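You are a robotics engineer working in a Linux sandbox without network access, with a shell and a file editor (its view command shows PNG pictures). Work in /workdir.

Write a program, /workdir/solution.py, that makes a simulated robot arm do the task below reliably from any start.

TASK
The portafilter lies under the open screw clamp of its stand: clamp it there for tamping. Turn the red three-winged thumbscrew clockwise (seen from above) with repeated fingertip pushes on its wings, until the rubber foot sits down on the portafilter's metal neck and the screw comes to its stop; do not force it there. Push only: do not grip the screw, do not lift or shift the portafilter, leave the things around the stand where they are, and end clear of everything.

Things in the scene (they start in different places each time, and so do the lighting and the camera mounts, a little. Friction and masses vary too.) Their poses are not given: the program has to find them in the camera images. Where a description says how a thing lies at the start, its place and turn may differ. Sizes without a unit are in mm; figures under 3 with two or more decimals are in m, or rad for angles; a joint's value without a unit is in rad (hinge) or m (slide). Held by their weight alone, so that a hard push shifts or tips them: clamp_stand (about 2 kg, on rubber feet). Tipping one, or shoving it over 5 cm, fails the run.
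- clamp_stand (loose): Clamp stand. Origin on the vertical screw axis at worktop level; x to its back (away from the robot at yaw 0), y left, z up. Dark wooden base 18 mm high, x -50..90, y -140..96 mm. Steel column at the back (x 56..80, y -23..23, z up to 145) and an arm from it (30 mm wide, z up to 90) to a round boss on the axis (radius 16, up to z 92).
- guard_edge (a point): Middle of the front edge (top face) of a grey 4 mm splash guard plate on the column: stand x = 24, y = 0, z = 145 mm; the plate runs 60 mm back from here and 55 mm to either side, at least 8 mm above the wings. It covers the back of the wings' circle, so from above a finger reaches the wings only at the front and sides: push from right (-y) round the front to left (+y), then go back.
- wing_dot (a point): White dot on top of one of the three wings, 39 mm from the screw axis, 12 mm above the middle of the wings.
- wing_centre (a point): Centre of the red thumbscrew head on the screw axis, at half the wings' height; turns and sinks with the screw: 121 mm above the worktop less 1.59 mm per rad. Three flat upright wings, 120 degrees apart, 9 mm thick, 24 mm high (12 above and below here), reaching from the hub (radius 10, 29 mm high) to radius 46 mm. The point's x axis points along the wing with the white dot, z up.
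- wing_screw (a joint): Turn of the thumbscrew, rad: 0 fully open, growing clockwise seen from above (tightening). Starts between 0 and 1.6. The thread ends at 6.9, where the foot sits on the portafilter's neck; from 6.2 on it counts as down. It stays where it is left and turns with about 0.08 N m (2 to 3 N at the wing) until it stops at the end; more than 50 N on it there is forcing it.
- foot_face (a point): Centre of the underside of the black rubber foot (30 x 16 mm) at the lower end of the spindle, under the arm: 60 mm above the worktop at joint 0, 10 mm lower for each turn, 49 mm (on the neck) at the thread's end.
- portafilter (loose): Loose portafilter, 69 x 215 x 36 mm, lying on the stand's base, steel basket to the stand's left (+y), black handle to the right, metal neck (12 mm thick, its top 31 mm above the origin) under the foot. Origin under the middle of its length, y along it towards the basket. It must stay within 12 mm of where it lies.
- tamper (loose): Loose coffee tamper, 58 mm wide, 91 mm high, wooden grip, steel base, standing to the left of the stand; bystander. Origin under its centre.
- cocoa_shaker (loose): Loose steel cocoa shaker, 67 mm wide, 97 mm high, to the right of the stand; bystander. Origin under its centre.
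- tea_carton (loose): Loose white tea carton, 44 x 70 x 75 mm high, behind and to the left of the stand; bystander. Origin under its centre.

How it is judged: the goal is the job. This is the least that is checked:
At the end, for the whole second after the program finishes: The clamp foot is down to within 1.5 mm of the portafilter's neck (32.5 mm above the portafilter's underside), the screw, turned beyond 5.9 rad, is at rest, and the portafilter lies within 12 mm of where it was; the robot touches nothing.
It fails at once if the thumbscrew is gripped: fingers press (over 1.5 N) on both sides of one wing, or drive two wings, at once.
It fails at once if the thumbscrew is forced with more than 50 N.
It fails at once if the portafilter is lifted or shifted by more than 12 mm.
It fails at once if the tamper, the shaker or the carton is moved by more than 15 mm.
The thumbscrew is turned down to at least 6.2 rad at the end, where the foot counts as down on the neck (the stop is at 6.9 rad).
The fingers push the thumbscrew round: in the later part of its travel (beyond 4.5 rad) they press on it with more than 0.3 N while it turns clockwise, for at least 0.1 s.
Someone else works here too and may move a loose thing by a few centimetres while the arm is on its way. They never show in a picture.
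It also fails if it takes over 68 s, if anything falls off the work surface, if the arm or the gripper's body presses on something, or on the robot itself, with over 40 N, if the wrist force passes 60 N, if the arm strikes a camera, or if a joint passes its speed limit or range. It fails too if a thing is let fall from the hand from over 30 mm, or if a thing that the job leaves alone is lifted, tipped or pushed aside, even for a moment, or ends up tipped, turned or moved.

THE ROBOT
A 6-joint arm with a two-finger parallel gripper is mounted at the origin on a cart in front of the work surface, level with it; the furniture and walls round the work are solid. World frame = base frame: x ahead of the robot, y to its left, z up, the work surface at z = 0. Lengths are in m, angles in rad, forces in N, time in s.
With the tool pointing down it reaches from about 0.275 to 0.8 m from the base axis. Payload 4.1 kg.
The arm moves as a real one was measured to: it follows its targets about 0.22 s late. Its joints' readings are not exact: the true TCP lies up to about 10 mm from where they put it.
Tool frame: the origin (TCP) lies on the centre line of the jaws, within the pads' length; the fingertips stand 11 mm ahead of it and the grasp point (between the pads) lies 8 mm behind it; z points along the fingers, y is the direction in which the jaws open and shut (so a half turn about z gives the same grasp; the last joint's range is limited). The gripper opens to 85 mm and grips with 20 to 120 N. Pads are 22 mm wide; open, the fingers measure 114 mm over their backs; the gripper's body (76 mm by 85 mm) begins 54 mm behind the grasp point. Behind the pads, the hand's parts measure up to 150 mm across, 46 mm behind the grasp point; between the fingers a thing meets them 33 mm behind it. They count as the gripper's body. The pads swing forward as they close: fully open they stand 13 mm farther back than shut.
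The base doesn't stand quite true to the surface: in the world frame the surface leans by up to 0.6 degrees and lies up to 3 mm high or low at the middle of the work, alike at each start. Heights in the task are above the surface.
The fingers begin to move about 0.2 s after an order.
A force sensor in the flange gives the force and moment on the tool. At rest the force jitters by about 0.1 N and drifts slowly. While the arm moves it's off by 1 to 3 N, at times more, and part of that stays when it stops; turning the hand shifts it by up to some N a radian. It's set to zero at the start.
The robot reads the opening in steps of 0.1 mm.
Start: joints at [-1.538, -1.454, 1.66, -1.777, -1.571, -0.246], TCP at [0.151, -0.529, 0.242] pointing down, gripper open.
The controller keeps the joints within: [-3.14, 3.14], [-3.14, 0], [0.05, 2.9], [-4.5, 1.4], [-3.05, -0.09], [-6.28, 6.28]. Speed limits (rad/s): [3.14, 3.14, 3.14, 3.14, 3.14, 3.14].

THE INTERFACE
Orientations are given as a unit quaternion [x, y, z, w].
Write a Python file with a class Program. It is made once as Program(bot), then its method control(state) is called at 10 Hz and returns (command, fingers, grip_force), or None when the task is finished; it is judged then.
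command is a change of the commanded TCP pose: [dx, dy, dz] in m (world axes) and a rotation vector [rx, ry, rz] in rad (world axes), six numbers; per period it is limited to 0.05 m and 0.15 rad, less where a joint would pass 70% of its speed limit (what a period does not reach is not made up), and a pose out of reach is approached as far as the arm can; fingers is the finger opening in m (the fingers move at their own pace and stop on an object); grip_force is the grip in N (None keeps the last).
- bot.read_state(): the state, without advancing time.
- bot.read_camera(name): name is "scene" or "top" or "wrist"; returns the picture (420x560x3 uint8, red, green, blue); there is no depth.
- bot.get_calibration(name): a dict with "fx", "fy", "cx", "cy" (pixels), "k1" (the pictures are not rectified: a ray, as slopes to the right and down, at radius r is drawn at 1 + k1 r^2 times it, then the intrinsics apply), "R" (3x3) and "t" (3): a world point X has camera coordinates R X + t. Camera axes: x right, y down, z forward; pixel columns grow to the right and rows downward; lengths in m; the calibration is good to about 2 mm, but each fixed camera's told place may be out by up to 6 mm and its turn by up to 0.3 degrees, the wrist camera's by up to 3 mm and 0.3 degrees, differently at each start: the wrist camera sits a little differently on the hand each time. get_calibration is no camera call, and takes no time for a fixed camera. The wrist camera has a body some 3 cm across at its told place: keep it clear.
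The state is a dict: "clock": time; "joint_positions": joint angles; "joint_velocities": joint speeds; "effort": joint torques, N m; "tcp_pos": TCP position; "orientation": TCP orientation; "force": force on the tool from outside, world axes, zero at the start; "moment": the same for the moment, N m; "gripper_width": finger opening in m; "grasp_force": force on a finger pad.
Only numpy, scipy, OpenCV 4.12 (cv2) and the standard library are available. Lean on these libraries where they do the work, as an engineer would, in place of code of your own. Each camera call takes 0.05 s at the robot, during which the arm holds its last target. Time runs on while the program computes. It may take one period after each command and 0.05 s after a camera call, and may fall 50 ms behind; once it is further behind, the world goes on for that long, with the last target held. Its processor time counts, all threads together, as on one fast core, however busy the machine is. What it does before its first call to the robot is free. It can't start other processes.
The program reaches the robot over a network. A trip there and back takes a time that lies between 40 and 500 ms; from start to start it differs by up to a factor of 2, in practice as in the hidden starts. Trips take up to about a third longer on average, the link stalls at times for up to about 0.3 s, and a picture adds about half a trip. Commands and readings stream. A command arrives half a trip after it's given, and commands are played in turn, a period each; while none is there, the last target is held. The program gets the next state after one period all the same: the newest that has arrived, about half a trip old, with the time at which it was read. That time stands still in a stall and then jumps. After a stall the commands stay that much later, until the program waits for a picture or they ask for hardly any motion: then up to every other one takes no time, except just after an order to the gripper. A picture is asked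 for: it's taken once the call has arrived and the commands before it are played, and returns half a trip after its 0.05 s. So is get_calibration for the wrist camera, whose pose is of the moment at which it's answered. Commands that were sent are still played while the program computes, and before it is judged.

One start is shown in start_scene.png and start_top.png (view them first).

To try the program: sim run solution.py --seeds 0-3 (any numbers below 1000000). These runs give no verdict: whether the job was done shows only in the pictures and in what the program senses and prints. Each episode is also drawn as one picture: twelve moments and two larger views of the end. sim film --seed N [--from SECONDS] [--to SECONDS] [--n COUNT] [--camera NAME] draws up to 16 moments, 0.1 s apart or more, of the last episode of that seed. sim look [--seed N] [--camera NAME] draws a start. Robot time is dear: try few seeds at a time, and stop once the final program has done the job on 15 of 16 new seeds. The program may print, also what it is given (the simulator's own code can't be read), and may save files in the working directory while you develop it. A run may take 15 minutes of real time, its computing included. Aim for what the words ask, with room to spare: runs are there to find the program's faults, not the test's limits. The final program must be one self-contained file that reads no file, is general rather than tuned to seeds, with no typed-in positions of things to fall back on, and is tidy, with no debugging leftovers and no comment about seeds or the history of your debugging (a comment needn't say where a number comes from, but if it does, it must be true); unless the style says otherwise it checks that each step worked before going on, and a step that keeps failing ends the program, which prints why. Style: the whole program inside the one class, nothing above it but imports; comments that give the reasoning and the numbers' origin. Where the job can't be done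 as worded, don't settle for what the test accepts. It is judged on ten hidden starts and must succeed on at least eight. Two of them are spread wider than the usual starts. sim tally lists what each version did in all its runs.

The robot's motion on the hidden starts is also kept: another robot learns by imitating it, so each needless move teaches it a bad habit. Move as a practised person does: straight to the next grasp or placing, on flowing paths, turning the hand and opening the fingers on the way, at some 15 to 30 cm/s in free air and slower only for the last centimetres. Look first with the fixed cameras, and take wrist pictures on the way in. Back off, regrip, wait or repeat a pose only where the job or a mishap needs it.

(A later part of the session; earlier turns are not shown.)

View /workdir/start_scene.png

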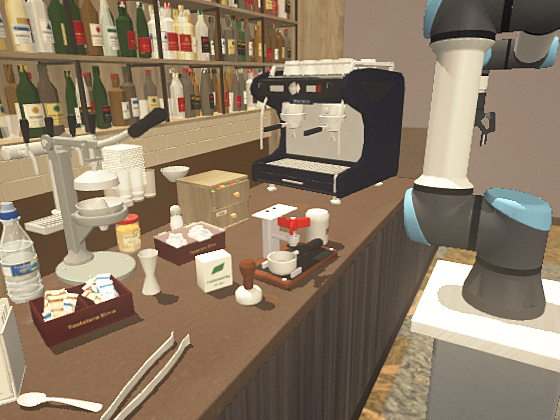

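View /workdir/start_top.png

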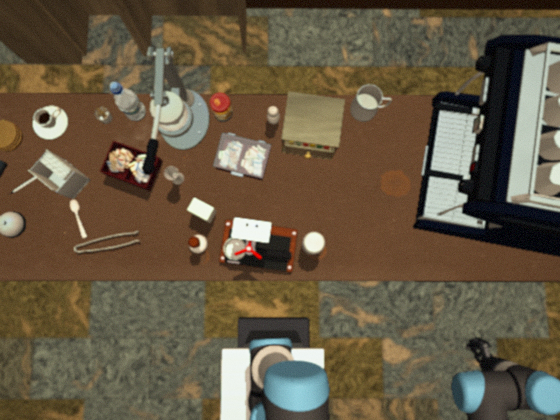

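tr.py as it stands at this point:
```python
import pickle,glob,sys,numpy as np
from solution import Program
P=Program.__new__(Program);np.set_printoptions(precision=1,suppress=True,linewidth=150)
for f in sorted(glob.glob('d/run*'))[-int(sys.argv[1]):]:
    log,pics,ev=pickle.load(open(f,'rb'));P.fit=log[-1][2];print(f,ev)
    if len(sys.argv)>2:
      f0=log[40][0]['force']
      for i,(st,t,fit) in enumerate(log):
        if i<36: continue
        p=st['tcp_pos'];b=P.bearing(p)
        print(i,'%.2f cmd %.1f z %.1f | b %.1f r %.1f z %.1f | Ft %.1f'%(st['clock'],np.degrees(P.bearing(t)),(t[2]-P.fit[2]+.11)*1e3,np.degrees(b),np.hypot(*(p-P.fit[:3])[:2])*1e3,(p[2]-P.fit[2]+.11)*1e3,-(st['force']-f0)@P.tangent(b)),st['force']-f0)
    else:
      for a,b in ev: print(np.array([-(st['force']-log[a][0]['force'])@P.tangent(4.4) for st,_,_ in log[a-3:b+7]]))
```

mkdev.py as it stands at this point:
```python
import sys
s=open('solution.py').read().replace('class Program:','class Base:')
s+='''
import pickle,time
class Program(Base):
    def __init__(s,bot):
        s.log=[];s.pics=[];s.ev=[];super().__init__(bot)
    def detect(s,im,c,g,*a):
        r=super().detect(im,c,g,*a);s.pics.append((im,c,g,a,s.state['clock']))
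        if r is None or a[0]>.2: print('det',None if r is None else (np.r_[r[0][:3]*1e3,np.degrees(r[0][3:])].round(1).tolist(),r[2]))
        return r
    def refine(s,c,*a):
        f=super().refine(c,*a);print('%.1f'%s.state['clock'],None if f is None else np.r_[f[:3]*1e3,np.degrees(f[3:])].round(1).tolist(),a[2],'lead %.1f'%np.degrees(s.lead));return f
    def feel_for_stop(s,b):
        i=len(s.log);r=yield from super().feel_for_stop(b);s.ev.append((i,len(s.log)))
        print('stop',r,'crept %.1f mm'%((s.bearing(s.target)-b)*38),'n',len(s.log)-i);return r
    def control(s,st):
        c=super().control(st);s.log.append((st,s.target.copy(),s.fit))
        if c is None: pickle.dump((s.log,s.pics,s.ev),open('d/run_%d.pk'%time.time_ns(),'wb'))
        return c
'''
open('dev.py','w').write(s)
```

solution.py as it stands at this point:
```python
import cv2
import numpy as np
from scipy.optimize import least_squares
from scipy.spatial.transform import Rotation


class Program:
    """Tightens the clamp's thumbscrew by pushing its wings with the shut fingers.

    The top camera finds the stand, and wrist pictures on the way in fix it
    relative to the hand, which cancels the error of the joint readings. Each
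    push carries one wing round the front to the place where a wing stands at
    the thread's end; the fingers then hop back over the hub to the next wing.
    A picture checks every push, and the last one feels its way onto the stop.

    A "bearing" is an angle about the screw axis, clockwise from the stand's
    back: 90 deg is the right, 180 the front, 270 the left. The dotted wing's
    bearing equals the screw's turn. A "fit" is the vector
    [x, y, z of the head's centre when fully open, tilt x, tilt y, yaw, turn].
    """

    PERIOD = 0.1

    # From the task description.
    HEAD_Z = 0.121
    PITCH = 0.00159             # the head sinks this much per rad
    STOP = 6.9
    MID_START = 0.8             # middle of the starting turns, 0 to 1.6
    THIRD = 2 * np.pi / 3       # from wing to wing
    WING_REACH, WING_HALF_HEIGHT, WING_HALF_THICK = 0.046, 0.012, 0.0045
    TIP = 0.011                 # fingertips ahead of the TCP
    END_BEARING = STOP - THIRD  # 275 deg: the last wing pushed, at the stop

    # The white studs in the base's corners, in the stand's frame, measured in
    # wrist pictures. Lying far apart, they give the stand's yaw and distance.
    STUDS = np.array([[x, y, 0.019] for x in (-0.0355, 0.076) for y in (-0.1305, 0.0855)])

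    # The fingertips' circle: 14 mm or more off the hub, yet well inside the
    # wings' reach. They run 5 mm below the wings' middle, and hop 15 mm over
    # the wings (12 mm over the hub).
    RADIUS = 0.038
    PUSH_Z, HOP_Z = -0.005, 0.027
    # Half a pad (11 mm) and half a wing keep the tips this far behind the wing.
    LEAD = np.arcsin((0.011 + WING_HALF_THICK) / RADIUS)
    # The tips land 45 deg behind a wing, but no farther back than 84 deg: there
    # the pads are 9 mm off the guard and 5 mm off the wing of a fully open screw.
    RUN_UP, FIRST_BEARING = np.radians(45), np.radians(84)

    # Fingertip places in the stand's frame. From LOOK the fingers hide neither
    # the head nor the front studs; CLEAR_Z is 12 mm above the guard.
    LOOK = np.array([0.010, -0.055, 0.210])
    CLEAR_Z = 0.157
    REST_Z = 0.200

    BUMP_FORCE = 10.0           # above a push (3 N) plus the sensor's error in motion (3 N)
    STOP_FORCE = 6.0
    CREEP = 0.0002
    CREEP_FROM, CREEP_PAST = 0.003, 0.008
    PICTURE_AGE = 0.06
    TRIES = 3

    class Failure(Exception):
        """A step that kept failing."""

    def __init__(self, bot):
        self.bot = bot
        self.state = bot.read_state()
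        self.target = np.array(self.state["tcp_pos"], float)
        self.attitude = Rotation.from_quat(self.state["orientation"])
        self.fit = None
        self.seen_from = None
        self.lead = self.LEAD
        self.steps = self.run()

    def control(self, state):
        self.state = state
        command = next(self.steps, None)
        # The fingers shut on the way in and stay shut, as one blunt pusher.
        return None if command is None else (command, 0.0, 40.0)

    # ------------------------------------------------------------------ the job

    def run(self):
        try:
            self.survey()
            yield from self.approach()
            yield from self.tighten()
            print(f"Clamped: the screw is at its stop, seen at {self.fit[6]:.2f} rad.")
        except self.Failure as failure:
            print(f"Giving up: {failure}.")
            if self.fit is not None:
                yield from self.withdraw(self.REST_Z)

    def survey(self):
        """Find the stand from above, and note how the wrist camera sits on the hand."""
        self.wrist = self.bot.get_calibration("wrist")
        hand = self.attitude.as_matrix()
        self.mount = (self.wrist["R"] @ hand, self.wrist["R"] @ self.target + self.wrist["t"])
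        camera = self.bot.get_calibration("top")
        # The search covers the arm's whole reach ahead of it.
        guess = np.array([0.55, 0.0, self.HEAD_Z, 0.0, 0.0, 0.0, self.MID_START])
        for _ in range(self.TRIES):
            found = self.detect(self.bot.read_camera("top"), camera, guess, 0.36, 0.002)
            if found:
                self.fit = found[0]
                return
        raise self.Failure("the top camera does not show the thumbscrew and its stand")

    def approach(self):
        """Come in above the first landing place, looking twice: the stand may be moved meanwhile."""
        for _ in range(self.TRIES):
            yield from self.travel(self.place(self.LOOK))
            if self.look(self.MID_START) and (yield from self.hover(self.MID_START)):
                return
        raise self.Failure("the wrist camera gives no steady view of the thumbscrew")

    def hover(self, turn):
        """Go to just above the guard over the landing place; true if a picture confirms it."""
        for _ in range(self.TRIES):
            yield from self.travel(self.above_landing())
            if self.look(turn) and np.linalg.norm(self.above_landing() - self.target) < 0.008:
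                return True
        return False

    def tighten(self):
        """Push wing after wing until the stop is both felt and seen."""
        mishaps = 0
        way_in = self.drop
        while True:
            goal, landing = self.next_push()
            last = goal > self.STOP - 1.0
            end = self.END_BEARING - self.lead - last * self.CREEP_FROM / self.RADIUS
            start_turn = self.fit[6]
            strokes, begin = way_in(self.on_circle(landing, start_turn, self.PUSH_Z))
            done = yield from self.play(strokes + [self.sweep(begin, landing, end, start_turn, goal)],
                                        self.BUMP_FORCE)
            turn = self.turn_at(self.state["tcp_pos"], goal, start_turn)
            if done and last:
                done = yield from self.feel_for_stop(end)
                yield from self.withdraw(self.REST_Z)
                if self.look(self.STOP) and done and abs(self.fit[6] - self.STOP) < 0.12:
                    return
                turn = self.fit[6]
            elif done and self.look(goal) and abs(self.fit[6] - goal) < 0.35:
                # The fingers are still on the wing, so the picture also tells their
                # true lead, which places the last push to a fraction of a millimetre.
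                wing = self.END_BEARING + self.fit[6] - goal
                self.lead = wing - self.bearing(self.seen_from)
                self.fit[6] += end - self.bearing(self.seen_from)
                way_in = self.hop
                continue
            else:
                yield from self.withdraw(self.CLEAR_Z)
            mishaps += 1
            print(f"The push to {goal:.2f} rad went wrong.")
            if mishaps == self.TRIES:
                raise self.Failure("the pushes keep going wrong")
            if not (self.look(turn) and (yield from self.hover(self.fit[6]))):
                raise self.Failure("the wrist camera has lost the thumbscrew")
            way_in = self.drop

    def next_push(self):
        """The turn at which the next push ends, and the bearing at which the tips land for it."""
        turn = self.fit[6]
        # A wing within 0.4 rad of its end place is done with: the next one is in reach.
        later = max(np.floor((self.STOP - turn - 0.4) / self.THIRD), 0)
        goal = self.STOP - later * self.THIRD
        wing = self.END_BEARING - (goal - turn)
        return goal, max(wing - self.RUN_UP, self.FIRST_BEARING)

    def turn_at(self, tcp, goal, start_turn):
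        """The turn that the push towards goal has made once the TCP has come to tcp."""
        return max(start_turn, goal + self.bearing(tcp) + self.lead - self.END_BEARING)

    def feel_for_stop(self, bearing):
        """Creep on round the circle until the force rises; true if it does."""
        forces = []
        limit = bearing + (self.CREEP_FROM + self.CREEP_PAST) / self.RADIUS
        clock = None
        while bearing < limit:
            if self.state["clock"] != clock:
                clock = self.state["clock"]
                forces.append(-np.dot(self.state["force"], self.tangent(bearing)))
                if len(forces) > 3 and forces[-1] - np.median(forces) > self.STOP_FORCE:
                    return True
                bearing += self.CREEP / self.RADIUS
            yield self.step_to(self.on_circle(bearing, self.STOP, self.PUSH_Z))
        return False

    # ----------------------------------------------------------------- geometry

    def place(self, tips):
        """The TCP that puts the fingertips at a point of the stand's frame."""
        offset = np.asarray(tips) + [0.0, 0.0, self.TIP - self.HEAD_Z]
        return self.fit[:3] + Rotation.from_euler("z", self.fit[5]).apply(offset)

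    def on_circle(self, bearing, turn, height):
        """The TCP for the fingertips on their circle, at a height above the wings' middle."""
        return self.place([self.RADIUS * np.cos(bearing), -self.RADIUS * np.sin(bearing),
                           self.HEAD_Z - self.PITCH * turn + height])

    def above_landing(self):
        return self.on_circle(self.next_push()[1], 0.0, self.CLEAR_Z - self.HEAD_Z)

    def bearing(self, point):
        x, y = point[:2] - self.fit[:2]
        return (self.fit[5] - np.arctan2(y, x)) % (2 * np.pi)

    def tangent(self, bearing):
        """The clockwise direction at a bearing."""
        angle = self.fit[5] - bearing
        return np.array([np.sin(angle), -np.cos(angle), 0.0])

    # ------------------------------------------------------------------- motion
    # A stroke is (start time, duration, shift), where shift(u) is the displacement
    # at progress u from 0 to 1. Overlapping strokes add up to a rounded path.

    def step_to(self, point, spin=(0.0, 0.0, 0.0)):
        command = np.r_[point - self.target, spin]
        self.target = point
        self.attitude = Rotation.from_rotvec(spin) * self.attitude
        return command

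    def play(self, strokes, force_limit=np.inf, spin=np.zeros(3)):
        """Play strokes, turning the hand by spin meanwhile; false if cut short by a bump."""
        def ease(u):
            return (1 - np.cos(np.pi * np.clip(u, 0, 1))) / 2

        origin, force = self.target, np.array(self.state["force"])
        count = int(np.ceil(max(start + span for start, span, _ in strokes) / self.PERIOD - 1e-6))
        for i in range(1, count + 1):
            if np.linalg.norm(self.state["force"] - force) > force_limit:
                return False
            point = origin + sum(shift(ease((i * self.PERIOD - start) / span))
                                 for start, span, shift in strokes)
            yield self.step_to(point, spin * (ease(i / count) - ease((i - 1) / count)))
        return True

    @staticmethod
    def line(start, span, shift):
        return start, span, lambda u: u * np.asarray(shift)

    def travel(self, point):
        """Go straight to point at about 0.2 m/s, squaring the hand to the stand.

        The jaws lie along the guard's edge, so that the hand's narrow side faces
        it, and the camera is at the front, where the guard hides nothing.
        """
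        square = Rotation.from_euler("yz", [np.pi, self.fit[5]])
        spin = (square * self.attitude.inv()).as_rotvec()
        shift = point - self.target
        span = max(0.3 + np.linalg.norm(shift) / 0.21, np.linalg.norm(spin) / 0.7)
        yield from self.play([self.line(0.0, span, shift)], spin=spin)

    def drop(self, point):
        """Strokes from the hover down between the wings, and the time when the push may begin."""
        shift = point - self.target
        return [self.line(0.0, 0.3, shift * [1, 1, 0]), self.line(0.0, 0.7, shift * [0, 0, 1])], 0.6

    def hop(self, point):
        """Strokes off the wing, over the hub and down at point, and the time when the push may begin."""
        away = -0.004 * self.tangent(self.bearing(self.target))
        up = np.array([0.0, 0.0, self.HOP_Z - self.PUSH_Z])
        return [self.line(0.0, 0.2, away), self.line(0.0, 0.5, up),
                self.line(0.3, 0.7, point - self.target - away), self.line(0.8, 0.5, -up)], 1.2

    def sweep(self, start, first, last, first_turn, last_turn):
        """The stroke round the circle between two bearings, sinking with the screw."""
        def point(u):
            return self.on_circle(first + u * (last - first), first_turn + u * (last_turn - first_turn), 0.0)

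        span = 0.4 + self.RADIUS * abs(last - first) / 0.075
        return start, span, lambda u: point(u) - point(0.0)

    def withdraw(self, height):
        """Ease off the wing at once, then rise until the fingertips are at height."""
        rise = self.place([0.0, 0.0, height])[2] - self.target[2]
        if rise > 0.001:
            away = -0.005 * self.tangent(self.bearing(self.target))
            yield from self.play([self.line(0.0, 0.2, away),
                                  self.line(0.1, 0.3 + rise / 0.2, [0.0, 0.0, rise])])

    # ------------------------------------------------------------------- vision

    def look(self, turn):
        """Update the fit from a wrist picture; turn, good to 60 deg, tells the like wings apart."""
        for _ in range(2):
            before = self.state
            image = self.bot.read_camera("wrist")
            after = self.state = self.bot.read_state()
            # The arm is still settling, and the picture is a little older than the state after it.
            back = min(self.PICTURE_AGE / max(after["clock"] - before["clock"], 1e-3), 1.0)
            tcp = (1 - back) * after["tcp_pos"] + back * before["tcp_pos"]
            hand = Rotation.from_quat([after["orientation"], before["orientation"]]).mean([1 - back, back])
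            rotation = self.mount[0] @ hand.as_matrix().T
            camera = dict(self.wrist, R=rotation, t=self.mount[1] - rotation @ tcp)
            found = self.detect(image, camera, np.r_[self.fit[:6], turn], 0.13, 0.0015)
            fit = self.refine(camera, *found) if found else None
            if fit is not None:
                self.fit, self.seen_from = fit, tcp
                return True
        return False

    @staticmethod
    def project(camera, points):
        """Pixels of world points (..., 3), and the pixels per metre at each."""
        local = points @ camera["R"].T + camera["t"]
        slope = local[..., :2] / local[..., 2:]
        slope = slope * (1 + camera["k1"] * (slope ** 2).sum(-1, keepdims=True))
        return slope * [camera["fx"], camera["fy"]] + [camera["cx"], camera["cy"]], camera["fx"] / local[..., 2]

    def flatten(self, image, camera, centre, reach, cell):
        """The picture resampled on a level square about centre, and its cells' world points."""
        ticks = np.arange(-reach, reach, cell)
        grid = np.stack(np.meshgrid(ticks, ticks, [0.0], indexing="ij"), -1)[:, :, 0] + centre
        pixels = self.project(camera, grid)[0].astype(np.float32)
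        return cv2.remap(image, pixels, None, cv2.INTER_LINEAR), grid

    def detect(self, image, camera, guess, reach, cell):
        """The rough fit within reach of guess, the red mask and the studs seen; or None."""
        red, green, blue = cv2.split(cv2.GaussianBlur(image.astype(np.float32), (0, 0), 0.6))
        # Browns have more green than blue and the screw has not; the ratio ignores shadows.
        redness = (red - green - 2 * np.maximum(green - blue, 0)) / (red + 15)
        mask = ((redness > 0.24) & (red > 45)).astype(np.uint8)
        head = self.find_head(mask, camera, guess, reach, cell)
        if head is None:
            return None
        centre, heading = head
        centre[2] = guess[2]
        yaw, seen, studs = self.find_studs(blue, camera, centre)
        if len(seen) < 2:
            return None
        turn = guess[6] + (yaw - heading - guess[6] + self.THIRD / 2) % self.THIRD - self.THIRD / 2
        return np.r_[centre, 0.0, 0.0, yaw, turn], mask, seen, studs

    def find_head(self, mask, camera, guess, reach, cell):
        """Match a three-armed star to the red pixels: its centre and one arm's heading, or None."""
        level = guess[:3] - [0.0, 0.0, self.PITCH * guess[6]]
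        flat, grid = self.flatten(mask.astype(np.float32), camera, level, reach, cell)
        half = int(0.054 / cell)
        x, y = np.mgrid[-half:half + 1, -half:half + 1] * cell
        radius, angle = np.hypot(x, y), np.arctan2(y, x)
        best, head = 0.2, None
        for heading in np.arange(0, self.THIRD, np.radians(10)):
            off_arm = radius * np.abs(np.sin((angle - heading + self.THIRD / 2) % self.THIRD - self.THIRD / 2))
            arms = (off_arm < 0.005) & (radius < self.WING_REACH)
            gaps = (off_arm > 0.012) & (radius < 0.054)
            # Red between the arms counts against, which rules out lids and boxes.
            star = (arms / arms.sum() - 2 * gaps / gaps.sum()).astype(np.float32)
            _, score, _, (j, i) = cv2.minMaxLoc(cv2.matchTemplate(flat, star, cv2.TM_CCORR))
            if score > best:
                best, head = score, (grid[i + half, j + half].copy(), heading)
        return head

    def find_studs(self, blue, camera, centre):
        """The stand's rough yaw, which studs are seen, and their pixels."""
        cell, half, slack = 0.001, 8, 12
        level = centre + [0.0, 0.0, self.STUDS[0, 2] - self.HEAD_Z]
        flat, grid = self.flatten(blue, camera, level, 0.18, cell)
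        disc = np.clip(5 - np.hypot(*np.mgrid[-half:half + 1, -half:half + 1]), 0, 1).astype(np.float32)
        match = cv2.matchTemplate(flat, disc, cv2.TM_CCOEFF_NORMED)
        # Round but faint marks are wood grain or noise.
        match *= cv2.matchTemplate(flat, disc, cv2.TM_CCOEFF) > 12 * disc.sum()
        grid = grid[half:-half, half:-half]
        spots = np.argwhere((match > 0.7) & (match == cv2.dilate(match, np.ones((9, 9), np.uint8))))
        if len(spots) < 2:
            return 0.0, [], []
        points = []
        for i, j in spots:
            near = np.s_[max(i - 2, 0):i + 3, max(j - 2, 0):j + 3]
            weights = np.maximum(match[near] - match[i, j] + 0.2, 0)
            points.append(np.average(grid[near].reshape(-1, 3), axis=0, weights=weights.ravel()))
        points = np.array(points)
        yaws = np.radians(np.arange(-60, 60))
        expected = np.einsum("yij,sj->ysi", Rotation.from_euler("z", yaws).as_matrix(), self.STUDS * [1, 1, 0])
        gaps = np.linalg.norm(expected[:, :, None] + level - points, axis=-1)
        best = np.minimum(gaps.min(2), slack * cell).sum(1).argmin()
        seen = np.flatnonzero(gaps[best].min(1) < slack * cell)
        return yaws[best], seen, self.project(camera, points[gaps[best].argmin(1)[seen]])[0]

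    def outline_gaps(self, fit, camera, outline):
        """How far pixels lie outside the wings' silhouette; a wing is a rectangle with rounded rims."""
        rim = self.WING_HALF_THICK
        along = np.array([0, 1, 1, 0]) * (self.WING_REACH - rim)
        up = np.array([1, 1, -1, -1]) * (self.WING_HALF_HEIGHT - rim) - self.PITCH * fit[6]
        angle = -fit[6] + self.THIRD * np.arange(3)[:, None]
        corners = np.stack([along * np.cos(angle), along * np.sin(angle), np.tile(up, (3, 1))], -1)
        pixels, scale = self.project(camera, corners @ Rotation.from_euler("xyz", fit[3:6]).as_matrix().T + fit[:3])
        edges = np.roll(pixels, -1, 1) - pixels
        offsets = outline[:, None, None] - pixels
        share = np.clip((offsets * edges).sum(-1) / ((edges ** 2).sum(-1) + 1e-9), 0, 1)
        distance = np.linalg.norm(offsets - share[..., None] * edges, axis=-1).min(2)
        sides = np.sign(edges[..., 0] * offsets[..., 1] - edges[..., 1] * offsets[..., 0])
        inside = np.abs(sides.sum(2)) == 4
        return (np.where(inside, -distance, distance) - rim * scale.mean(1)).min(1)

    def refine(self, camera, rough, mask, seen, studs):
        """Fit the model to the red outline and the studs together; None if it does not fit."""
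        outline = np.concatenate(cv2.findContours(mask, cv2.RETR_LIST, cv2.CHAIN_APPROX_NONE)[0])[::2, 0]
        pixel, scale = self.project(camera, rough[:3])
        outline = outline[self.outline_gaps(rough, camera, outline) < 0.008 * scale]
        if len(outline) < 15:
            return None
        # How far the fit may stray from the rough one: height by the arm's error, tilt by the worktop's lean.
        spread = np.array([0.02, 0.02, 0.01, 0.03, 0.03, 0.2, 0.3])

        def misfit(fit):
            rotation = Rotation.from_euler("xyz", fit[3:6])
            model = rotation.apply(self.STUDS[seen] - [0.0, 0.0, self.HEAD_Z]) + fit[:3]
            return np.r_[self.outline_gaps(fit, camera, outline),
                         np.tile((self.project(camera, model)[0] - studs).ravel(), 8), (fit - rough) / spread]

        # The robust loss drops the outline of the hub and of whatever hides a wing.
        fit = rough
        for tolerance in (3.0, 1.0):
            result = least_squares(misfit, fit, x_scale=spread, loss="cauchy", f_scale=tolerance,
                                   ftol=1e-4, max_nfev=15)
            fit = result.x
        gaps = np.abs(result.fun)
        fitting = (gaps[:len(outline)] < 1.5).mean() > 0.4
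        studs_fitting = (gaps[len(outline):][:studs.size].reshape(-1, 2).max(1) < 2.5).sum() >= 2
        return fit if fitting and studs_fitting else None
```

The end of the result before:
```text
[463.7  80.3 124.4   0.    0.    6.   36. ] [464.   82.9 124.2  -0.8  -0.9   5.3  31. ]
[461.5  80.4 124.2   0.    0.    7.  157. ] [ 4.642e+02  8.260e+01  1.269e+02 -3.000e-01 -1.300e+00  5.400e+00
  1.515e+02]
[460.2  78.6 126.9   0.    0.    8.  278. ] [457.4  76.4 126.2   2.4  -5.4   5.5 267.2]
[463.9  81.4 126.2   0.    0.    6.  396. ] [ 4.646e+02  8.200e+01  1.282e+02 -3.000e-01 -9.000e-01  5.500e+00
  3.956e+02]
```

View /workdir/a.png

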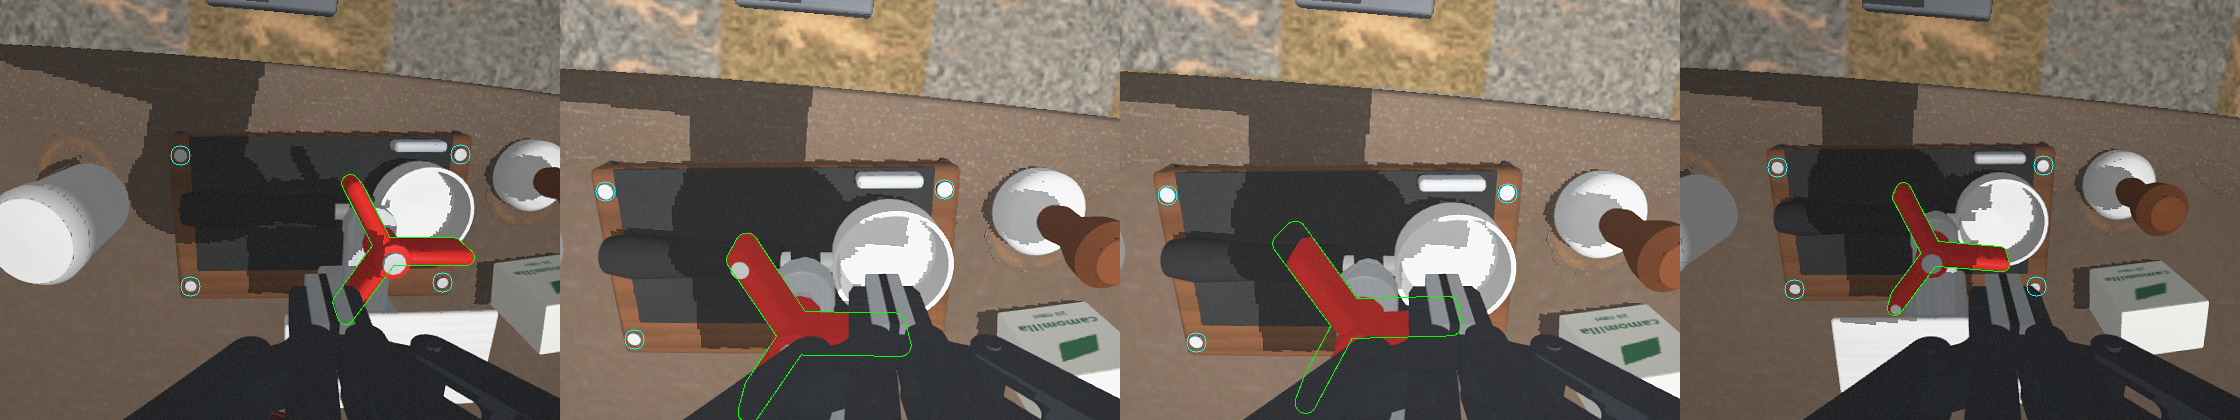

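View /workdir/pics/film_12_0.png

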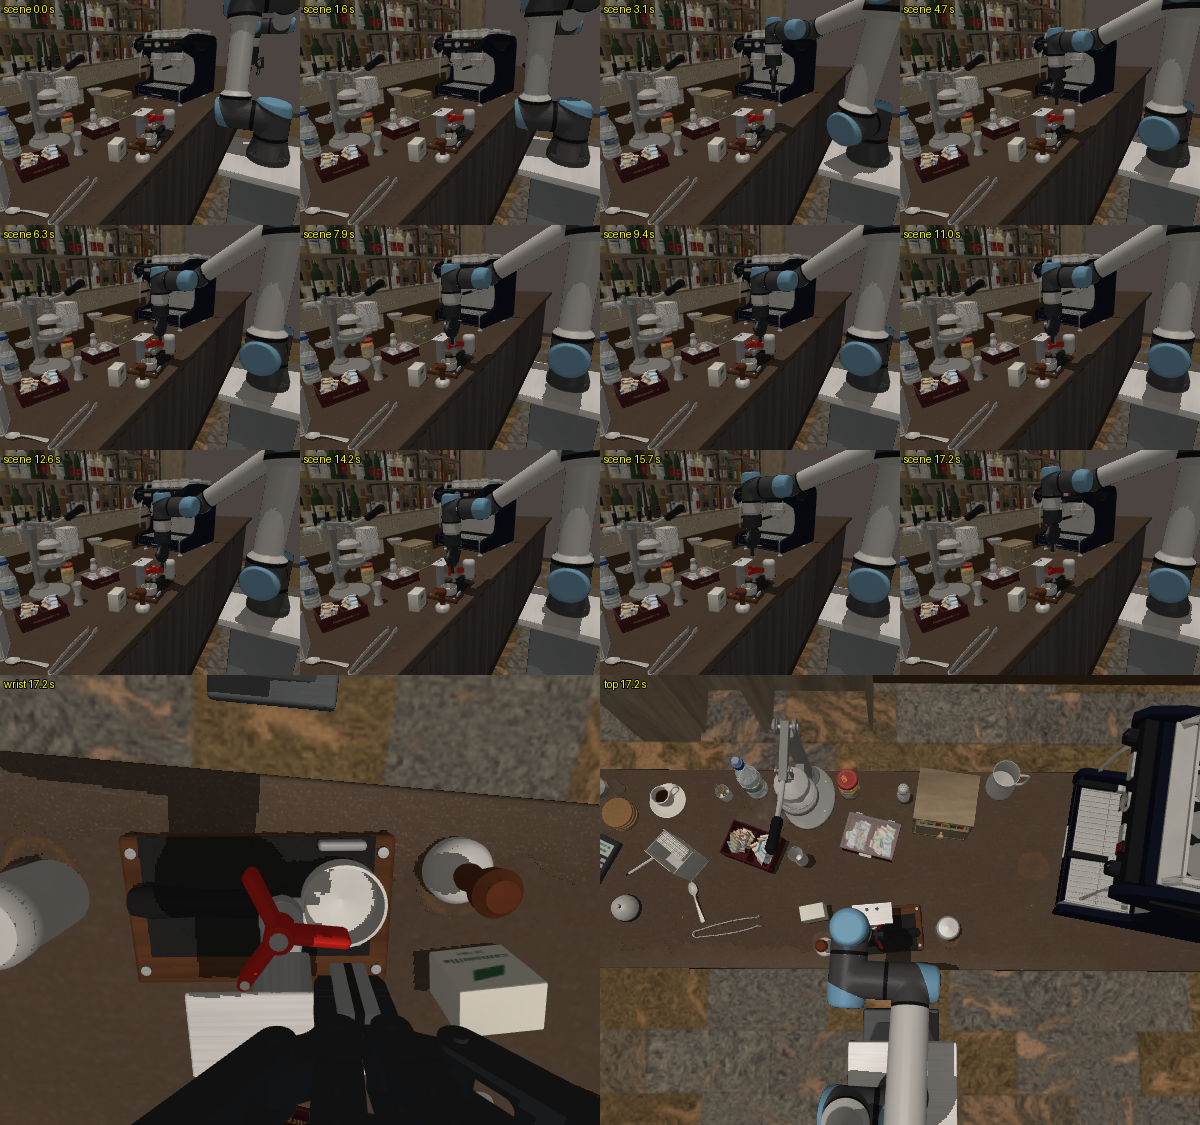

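```bash
cd /workdir; python3 - <<'E'
s=open('solution.py').read()
def rep(a,b):
    global s
    assert s.count(a)==1,a
    s=s.replace(a,b)
def between(a,b,new):
    global s
    i=s.index(a);j=s.index(b,i) if b else len(s);s=s[:i]+new+s[j:]
between("    BUMP_FORCE =","    class Failure",'''    BUMP_FORCE = 12.0           # well above a push plus the sensor's error in motion, 3 N each
    # On the stop the force was measured to rise by 7 N per mm, and the arm reacts some
    # 0.35 s late. Creeping at 2 mm/s keeps the peak near 10 N, short of moving the stand.
    STOP_RISE = 2.5
    CREEP = 0.0002              # per period
    CREEP_FROM, CREEP_PAST = 0.0025, 0.004      # before and beyond the stop's expected place
    PICTURE_AGE = 0.08          # from a picture to the state after it, judged from pictures taken in motion
    TRIES = 3

''')
rep("        self.seen_from = None\n","        self.free_force = None\n")
between("    def hover(","    def next_push",'''    def hover(self, turn):
        """Go to just above the guard over the landing place; true if a picture confirms it."""
        for _ in range(self.TRIES):
            yield from self.travel(self.above_landing())
            if self.look(turn) and np.linalg.norm(self.above_landing() - self.target) < 0.008:
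                # The hand turns no more, so this is the sensor's zero for the pushes.
                self.free_force = self.state["force"]
                return True
        return False

    def tighten(self):
        """Push wing after wing until the screw is on its stop."""
        mishaps = 0
        way_in = self.drop
        while True:
            turn = self.fit[6]
            goal, landing = self.next_push()
            last = goal > self.STOP - self.THIRD / 2
            end = self.END_BEARING - self.lead - last * self.CREEP_FROM / self.RADIUS
            strokes, begin = way_in(self.on_circle(landing, turn, self.PUSH_Z))
            strokes.append(self.sweep(begin, landing, end, turn, goal))
            smooth = yield from self.play(strokes, guarded=True)
            felt = smooth and last and (yield from self.feel_for_stop(end))
            if smooth and not last and self.check_push(goal, end):
                way_in = self.hop
                continue

            # The screw lies between where it was and where the fingers would have put it.
            reached = np.clip(goal + self.bearing(self.state["tcp_pos"]) - end, turn, goal)
            yield from self.withdraw(self.REST_Z)
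            if not self.look(reached - min((reached - turn) / 2, 0.8)):
                raise self.Failure("the wrist camera has lost the thumbscrew")
            # A stop that was not felt has to be seen all the more exactly.
            if self.STOP - self.fit[6] < (0.12 if felt else 0.04):
                return
            mishaps += 1
            print(f"The push to {goal:.2f} rad ended at {self.fit[6]:.2f} rad.")
            if mishaps == self.TRIES or not (yield from self.hover(self.fit[6])):
                raise self.Failure("the pushes keep going wrong")
            way_in = self.drop

''')
between("    def turn_at(","    def feel_for_stop",'''    def check_push(self, goal, end):
        """True if a picture shows that the wing came round with the fingers.

        They still touch it, so the picture also gives their true lead, and with
        it the place where they will meet the stop.
        """
        image, camera, tcp = self.wrist_picture()
        fit = self.track(image, camera, goal + self.bearing(tcp) - end)
        if fit is None:
            return False
        self.fit = fit
        self.lead = self.END_BEARING + fit[6] - goal - self.bearing(tcp)
        # The arm had not quite finished the push when the picture was taken.
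        self.fit[6] += end - self.bearing(tcp)
        return True

''')
between("        clock = None\n","    # ------------------------------------------------------------"+"----- geometry",'''        clock = None
        while bearing < limit:
            # No advance while the link stalls: that would be pushing blind.
            if self.state["clock"] != clock:
                clock = self.state["clock"]
                forces.append(np.dot(self.free_force - self.state["force"], self.tangent(bearing)))
                rise = forces[-1] - np.median(forces)
                if forces[-1] > self.BUMP_FORCE or (len(forces) > 4 and rise > self.STOP_RISE):
                    return True
                bearing += self.CREEP / self.RADIUS
            yield self.step_to(self.on_circle(bearing, self.STOP, self.PUSH_Z))
        return False

''')
rep("force_limit=np.inf, spin=np.zeros(3)","spin=np.zeros(3), guarded=False")
rep("""origin, force = self.target, np.array(self.state["force"])""","origin = self.target")
rep("""if np.linalg.norm(self.state["force"] - force) > force_limit:""","""if guarded and np.linalg.norm(self.state["force"] - self.free_force) > self.BUMP_FORCE:""")
between("    def look(","    @staticmethod\n    def project",'''    def wrist_picture(self):
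        """A wrist picture, with the camera and the TCP as they were when it was taken."""
        before = self.state
        image = self.bot.read_camera("wrist")
        after = self.state = self.bot.read_state()
        # The arm is still settling, so its pose is interpolated.
        back = min(self.PICTURE_AGE / max(after["clock"] - before["clock"], 1e-3), 1.0)
        tcp = (1 - back) * after["tcp_pos"] + back * before["tcp_pos"]
        hand = Rotation.from_quat([after["orientation"], before["orientation"]]).mean([1 - back, back])
        rotation = self.mount[0] @ hand.as_matrix().T
        return image, dict(self.wrist, R=rotation, t=self.mount[1] - rotation @ tcp), tcp

    def look(self, turn):
        """Find the stand afresh with the wrist camera; turn, good to 60 deg, tells the like wings apart."""
        for _ in range(2):
            image, camera, _ = self.wrist_picture()
            rough = self.detect(image, camera, np.r_[self.fit[:6], turn], 0.13, 0.0015)
            fit = None if rough is None else self.refine(image, camera, rough, 0.05)
            if fit is not None:
                self.fit = fit
                return True
        return False

    def track(self, image, camera, turn):
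        """The fit after a push, if the screw is within 0.25 rad of turn, else None.

        Down here the hand hides all but one wing, too little for a fresh search
        or for the tilt, so the last fit is carried on.
        """
        outline = self.red_outline(image)
        fits = [np.r_[self.fit[:6], turn + change] for change in np.linspace(-0.2, 0.2, 11)]
        rough = min(fits, key=lambda fit: np.minimum(np.abs(self.outline_gaps(fit, camera, outline)), 6).sum())
        fit = self.refine(image, camera, rough, 0.001)
        return fit if fit is not None and abs(fit[6] - turn) < 0.25 else None

''')
between("    def detect(","    def find_head",'''    @staticmethod
    def red_mask(image):
        red, green, blue = cv2.split(cv2.GaussianBlur(image.astype(np.float32), (0, 0), 0.6))
        # Browns have more green than blue and the screw has not; the ratio ignores shadows.
        redness = (red - green - 2 * np.maximum(green - blue, 0)) / (red + 15)
        return ((redness > 0.24) & (red > 45)).astype(np.uint8)

    def red_outline(self, image):
        """Pixels on the edge of red things in a wrist picture, except where the shut hand shows."""
        contours = cv2.findContours(self.red_mask(image), cv2.RETR_LIST, cv2.CHAIN_APPROX_NONE)[0]
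        pixels = np.concatenate([np.empty((0, 1, 2), int), *contours])[::2, 0]
        u, v = pixels.T
        return pixels[(v < 325) & ((v < 262) | (u < 272) | (u > 378))]

    def detect(self, image, camera, guess, reach, cell):
        """A rough fit within reach of guess, or None."""
        head = self.find_head(self.red_mask(image), camera, guess, reach, cell)
        if head is None:
            return None
        centre, heading = head
        centre[2] = guess[2]
        yaw, seen, _ = self.find_studs(image, camera, centre)
        if len(seen) < 2:
            return None
        turn = guess[6] + (yaw - heading - guess[6] + self.THIRD / 2) % self.THIRD - self.THIRD / 2
        return np.r_[centre, 0.0, 0.0, yaw, turn]

''')
rep("""            found = self.detect(self.bot.read_camera("top"), camera, guess, 0.36, 0.002)
            if found:
                self.fit = found[0]
""","""            self.fit = self.detect(self.bot.read_camera("top"), camera, guess, 0.36, 0.002)
            if self.fit is not None:
""")
rep("def find_studs(self, blue,","def find_studs(self, image,")
rep("""        flat, grid = self.flatten(blue, camera,""","""        # In blue the studs stand out best from the wood.
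        blue = cv2.GaussianBlur(image[..., 2].astype(np.float32), (0, 0), 0.6)
        flat, grid = self.flatten(blue, camera,""")
rep("cell, half, slack = 0.001, 8, 12","cell, half, slack = 0.001, 8, 0.012")
s=s.replace("slack * cell","slack")
between("    def refine(",None,'''    def refine(self, image, camera, rough, tilt_range):
        """Fit the model to a wrist picture's red outline and studs together; None if it does not fit."""
        _, seen, studs = self.find_studs(image, camera, rough[:3])
        outline = self.red_outline(image)
        scale = self.project(camera, rough[:3])[1]
        outline = outline[self.outline_gaps(rough, camera, outline) < 0.008 * scale]
        if len(outline) < 30 or len(seen) < 2:
            return None
        leeway = np.array([0.015, 0.015, 0.025, tilt_range, tilt_range, 0.15, 0.3])

        def misfit(change):
            fit = rough + change * leeway
            model = Rotation.from_euler("xyz", fit[3:6]).apply(self.STUDS[seen] - [0.0, 0.0, self.HEAD_Z])
            stud_gaps = (self.project(camera, model + fit[:3])[0] - studs).ravel()
            # A stud's centre counts as eight outline pixels; the last term steadies what a view leaves open.
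            return np.r_[self.outline_gaps(fit, camera, outline), np.tile(stud_gaps, 8), 2 * change]

        # The robust loss drops the outline of the hub and of whatever hides a wing.
        change = np.zeros(7)
        for tolerance in (3.0, 1.0):
            result = least_squares(misfit, change, bounds=(-1, 1), loss="cauchy", f_scale=tolerance,
                                   ftol=1e-4, max_nfev=15)
            change = result.x
        gaps = np.abs(result.fun)
        wings_fit = (gaps[:len(outline)] < 1.5).mean() > 0.45
        studs_fit = (gaps[len(outline):][:studs.size].reshape(-1, 2).max(1) < 2.5).sum() >= 2
        return rough + change * leeway if wings_fit and studs_fit else None
''')
open('solution.py','w').write(s)
E
cat > mkdev.py <<'E'
import sys
s=open('solution.py').read().replace('class Program:','class Base:')
s=s.replace("        wings_fit =","        self.q='in %.2f/%d studs %s %.1f'%((gaps[:len(outline)] < 1.5).mean(),len(outline),seen,gaps[len(outline):][:studs.size].max())\n        wings_fit =")
s+='''
import pickle,time
def F(f): return None if f is None else np.r_[f[:3]*1e3,np.degrees(f[3:])].round(1).tolist()
class Program(Base):
    def __init__(s,bot):
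        s.log=[];s.pics=[];s.ev=[];super().__init__(bot)
    def detect(s,im,c,g,*a):
        r=super().detect(im,c,g,*a)
        if r is None or a[0]>.2: print('det',F(r));s.pics.append((im,c,g,None,None))
        return r
    def refine(s,im,c,r,t):
        s.q='';f=super().refine(im,c,r,t);s.pics.append((im,c,r,t,f));print('%.1f'%s.state['clock'],F(f),s.q,'lead %.1f'%np.degrees(s.lead));return f
    def feel_for_stop(s,b):
        i=len(s.log);r=yield from super().feel_for_stop(b);s.ev.append((i,len(s.log)))
        print('stop',r,'crept %.1f mm'%((s.bearing(s.target)-b)*38),'n',len(s.log)-i);return r
    def control(s,st):
        c=super().control(st);s.log.append((st,s.target.copy(),s.fit))
        if c is None: pickle.dump((s.log,s.pics,s.ev),open('d/run_%d.pk'%time.time_ns(),'wb'))
        return c
'''
open('dev.py','w').write(s)
E
cat > t4.py <<'E'
import pickle,glob,sys,cv2,numpy as np
from solution import Program
P=Program.__new__(Program)
rows=[]
for f in sorted(glob.glob('d/run*'))[-int(sys.argv[1]):]:
    log,pics,ev=pickle.load(open(f,'rb'));r=[]
    for im,c,g,t,fit in pics[1:5]:
        o=im[:,:,::-1].copy()
        if fit is not None:
            Y,X=np.mgrid[:420,:560];o[abs(P.outline_gaps(fit,c,np.c_[X.ravel(),Y.ravel()]).reshape(420,560))<.5]=(0,255,0)
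        r.append(o)
    rows.append(np.hstack(r+[0*o]*(4-len(r))))
cv2.imwrite('a.png',np.vstack(rows))
E
python3 mkdev.py; sim run dev.py --seeds 1-4; python3 tr.py 4; python3 t4.py 4
```

View /workdir/a.png

```text
seed 1: ran (17.28 s, 0.57 s of it while the program computed)
  peaks (forces smoothed over 0.04 s; joint_speed as a share of its limit): {'wrist_N': 7.8, 'joint_speed': 0.48}
  printed:
    det [518.0, 88.0, 121.0, 0.0, 0.0, -3.0, 67.0]
    4.2 [531.2, 79.5, 125.2, -0.3, -1.1, -2.9, 68.8] in 0.76/234 studs [0 1 2] 0.3 lead 24.1
    5.0 [531.8, 79.9, 125.8, -0.4, -1.1, -3.0, 69.2] in 0.89/120 studs [0 1 2 3] 0.2 lead 24.1
    7.2 [530.9, 80.0, 126.0, -0.3, -1.2, -3.0, 154.2] in 0.70/125 studs [0 1 2] 0.9 lead 24.1
    10.2 [530.9, 80.0, 126.2, -0.2, -1.2, -3.0, 266.2] in 0.80/97 studs [0 1 2] 0.5 lead 28.3
    stop True crept 3.2 mm n 16
    15.9 [531.8, 80.0, 125.7, -0.1, -0.8, -2.9, 395.5] in 0.74/213 studs [0 1 2 3] 0.6 lead 26.6
    Clamped: the screw is at its stop, seen at 6.90 rad.
seed 2: ran (17.64 s, 0.68 s of it while the program computed)
  peaks (forces smoothed over 0.04 s; joint_speed as a share of its limit): {'wrist_N': 8.13, 'joint_speed': 0.48}
  printed:
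    det [536.0, 42.0, 121.0, 0.0, 0.0, -1.0, 29.0]
    4.0 [538.5, 41.6, 124.5, -0.4, -1.0, -1.1, 31.7] in 0.74/209 studs [0 1 2 3] 0.4 lead 24.1
    4.9 [538.8, 41.6, 125.3, -0.4, -0.9, -1.2, 31.8] in 0.69/208 studs [0 1 2 3] 0.3 lead 24.1
    7.5 [538.3, 41.0, 125.7, -0.3, -0.9, -1.1, 154.6] in 0.70/122 studs [0 1 2] 2.1 lead 24.1
    10.6 [538.4, 41.1, 125.6, -0.3, -0.9, -1.1, 267.9] in 0.79/98 studs [0 1 2] 1.2 lead 29.4
    stop True crept 3.4 mm n 17
    16.2 [539.0, 41.1, 124.7, 0.1, -0.8, -1.0, 395.7] in 0.72/214 studs [0 1 2 3] 2.1 lead 28.6
    Clamped: the screw is at its stop, seen at 6.91 rad.
seed 3: ran (20.07 s, 0.67 s of it while the program computed)
  peaks (forces smoothed over 0.04 s; joint_speed as a share of its limit): {'wrist_N': 7.75, 'joint_speed': 0.53}
  printed:
    det [474.0, 22.0, 121.0, 0.0, 0.0, -11.0, -1.0]
    3.7 [479.4, 26.0, 125.5, -0.5, -1.0, -10.3, 0.0] in 0.73/215 studs [0 1 2 3] 0.6 lead 24.1
    4.8 [480.1, 25.4, 127.3, -0.2, -1.1, -10.5, 0.4] in 0.99/81 studs [0 1 2 3] 0.4 lead 24.1
    6.5 [479.3, 26.3, 126.9, -0.1, -1.1, -10.4, 28.4] in 0.86/101 studs [0 1 2] 0.7 lead 24.1
    9.7 [478.9, 26.1, 127.0, -0.1, -1.1, -10.5, 149.6] in 0.72/119 studs [0 1 2] 0.7 lead 25.9
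    12.8 [479.2, 26.3, 126.9, -0.1, -1.1, -10.4, 268.7] in 0.86/103 studs [0 1 2] 0.6 lead 25.0
    stop True crept 3.8 mm n 19
    18.7 [480.0, 26.2, 125.6, -0.1, -1.1, -10.5, 395.3] in 0.74/217 studs [0 1 2] 0.2 lead 24.8
    Clamped: the screw is at its stop, seen at 6.90 rad.
seed 4: ran (17.57 s, 0.63 s of it while the program computed)
  peaks (forces smoothed over 0.04 s; joint_speed as a share of its limit): {'wrist_N': 8.26, 'joint_speed': 0.54}
  printed:
    det [450.0, 86.0, 121.0, 0.0, 0.0, -15.0, 45.0]
    3.9 [462.5, 83.1, 122.4, -0.3, -1.0, -13.7, 42.1] in 0.77/198 studs [0 1 2 3] 0.4 lead 24.1
    4.9 [463.0, 82.8, 124.6, -0.2, -1.2, -13.9, 42.3] in 0.75/186 studs [0 1 2 3] 0.3 lead 24.1
    7.4 [462.2, 83.9, 122.9, -0.1, -1.2, -13.8, 149.1] in 0.71/124 studs [0 1 2] 1.1 lead 24.1
    10.5 [462.4, 84.1, 123.0, -0.0, -1.2, -13.8, 268.3] in 0.77/111 studs [0 1 2] 0.9 lead 25.0
    stop True crept 3.4 mm n 17
    16.2 [463.3, 83.6, 121.8, 0.2, -1.0, -13.9, 395.5] in 0.73/215 studs [0 1 2] 0.2 lead 23.6
    Clamped: the screw is at its stop, seen at 6.90 rad.
seed 1 drawn, picture: /workdir/pics/film_16_1.png
seed 2 drawn, picture: /workdir/pics/film_16_2.png
seed 3 drawn, picture: /workdir/pics/film_16_3.png
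seed 4 drawn, picture: /workdir/pics/film_16_4.png
4 run
d/run_1799215332568789419.pk [(119, 135)]
[-2.8 -0.3 -0.3  0.  -1.1 -0.4  0.1  0.   0.2 -0.1  0.1  0.1  0.4 -0.   0.3  0.5  0.7  0.3  1.4  2.9  4.2  3.5 -2.6 -3.1 -2.9 -3.9]
d/run_1799215333752718923.pk [(120, 137)]
[-0.4 -0.5  0.1  0.  -0.2  0.4  0.6  0.4  0.4  0.3  0.3  0.5  0.3  0.2  0.5  0.4  0.3  0.4  1.3  2.8  3.9  5.2  3.1 -2.9 -2.6 -2.3 -2.6]
d/run_1799215335368962655.pk [(119, 136)]
[-1.4 -0.6 -1.   0.  -0.6 -0.8 -0.3 -0.3 -0.6  0.1 -0.  -0.1 -0.3 -0.3  0.1 -0.1 -0.2  0.2  0.7  1.9  3.2  4.4  4.5 -2.7 -2.5 -3.  -3.9]
d/run_1799215336021562572.pk [(142, 161)]
[ 1.1  0.8  0.1  0.   0.8  1.5  2.1  2.1  1.9  2.2  2.7  2.5  2.7  2.7  2.7  2.8  2.7  2.7  2.1  2.4  3.3  4.4  5.2  6.5  4.8 -1.7 -0.9 -1.5 -2.4]
```

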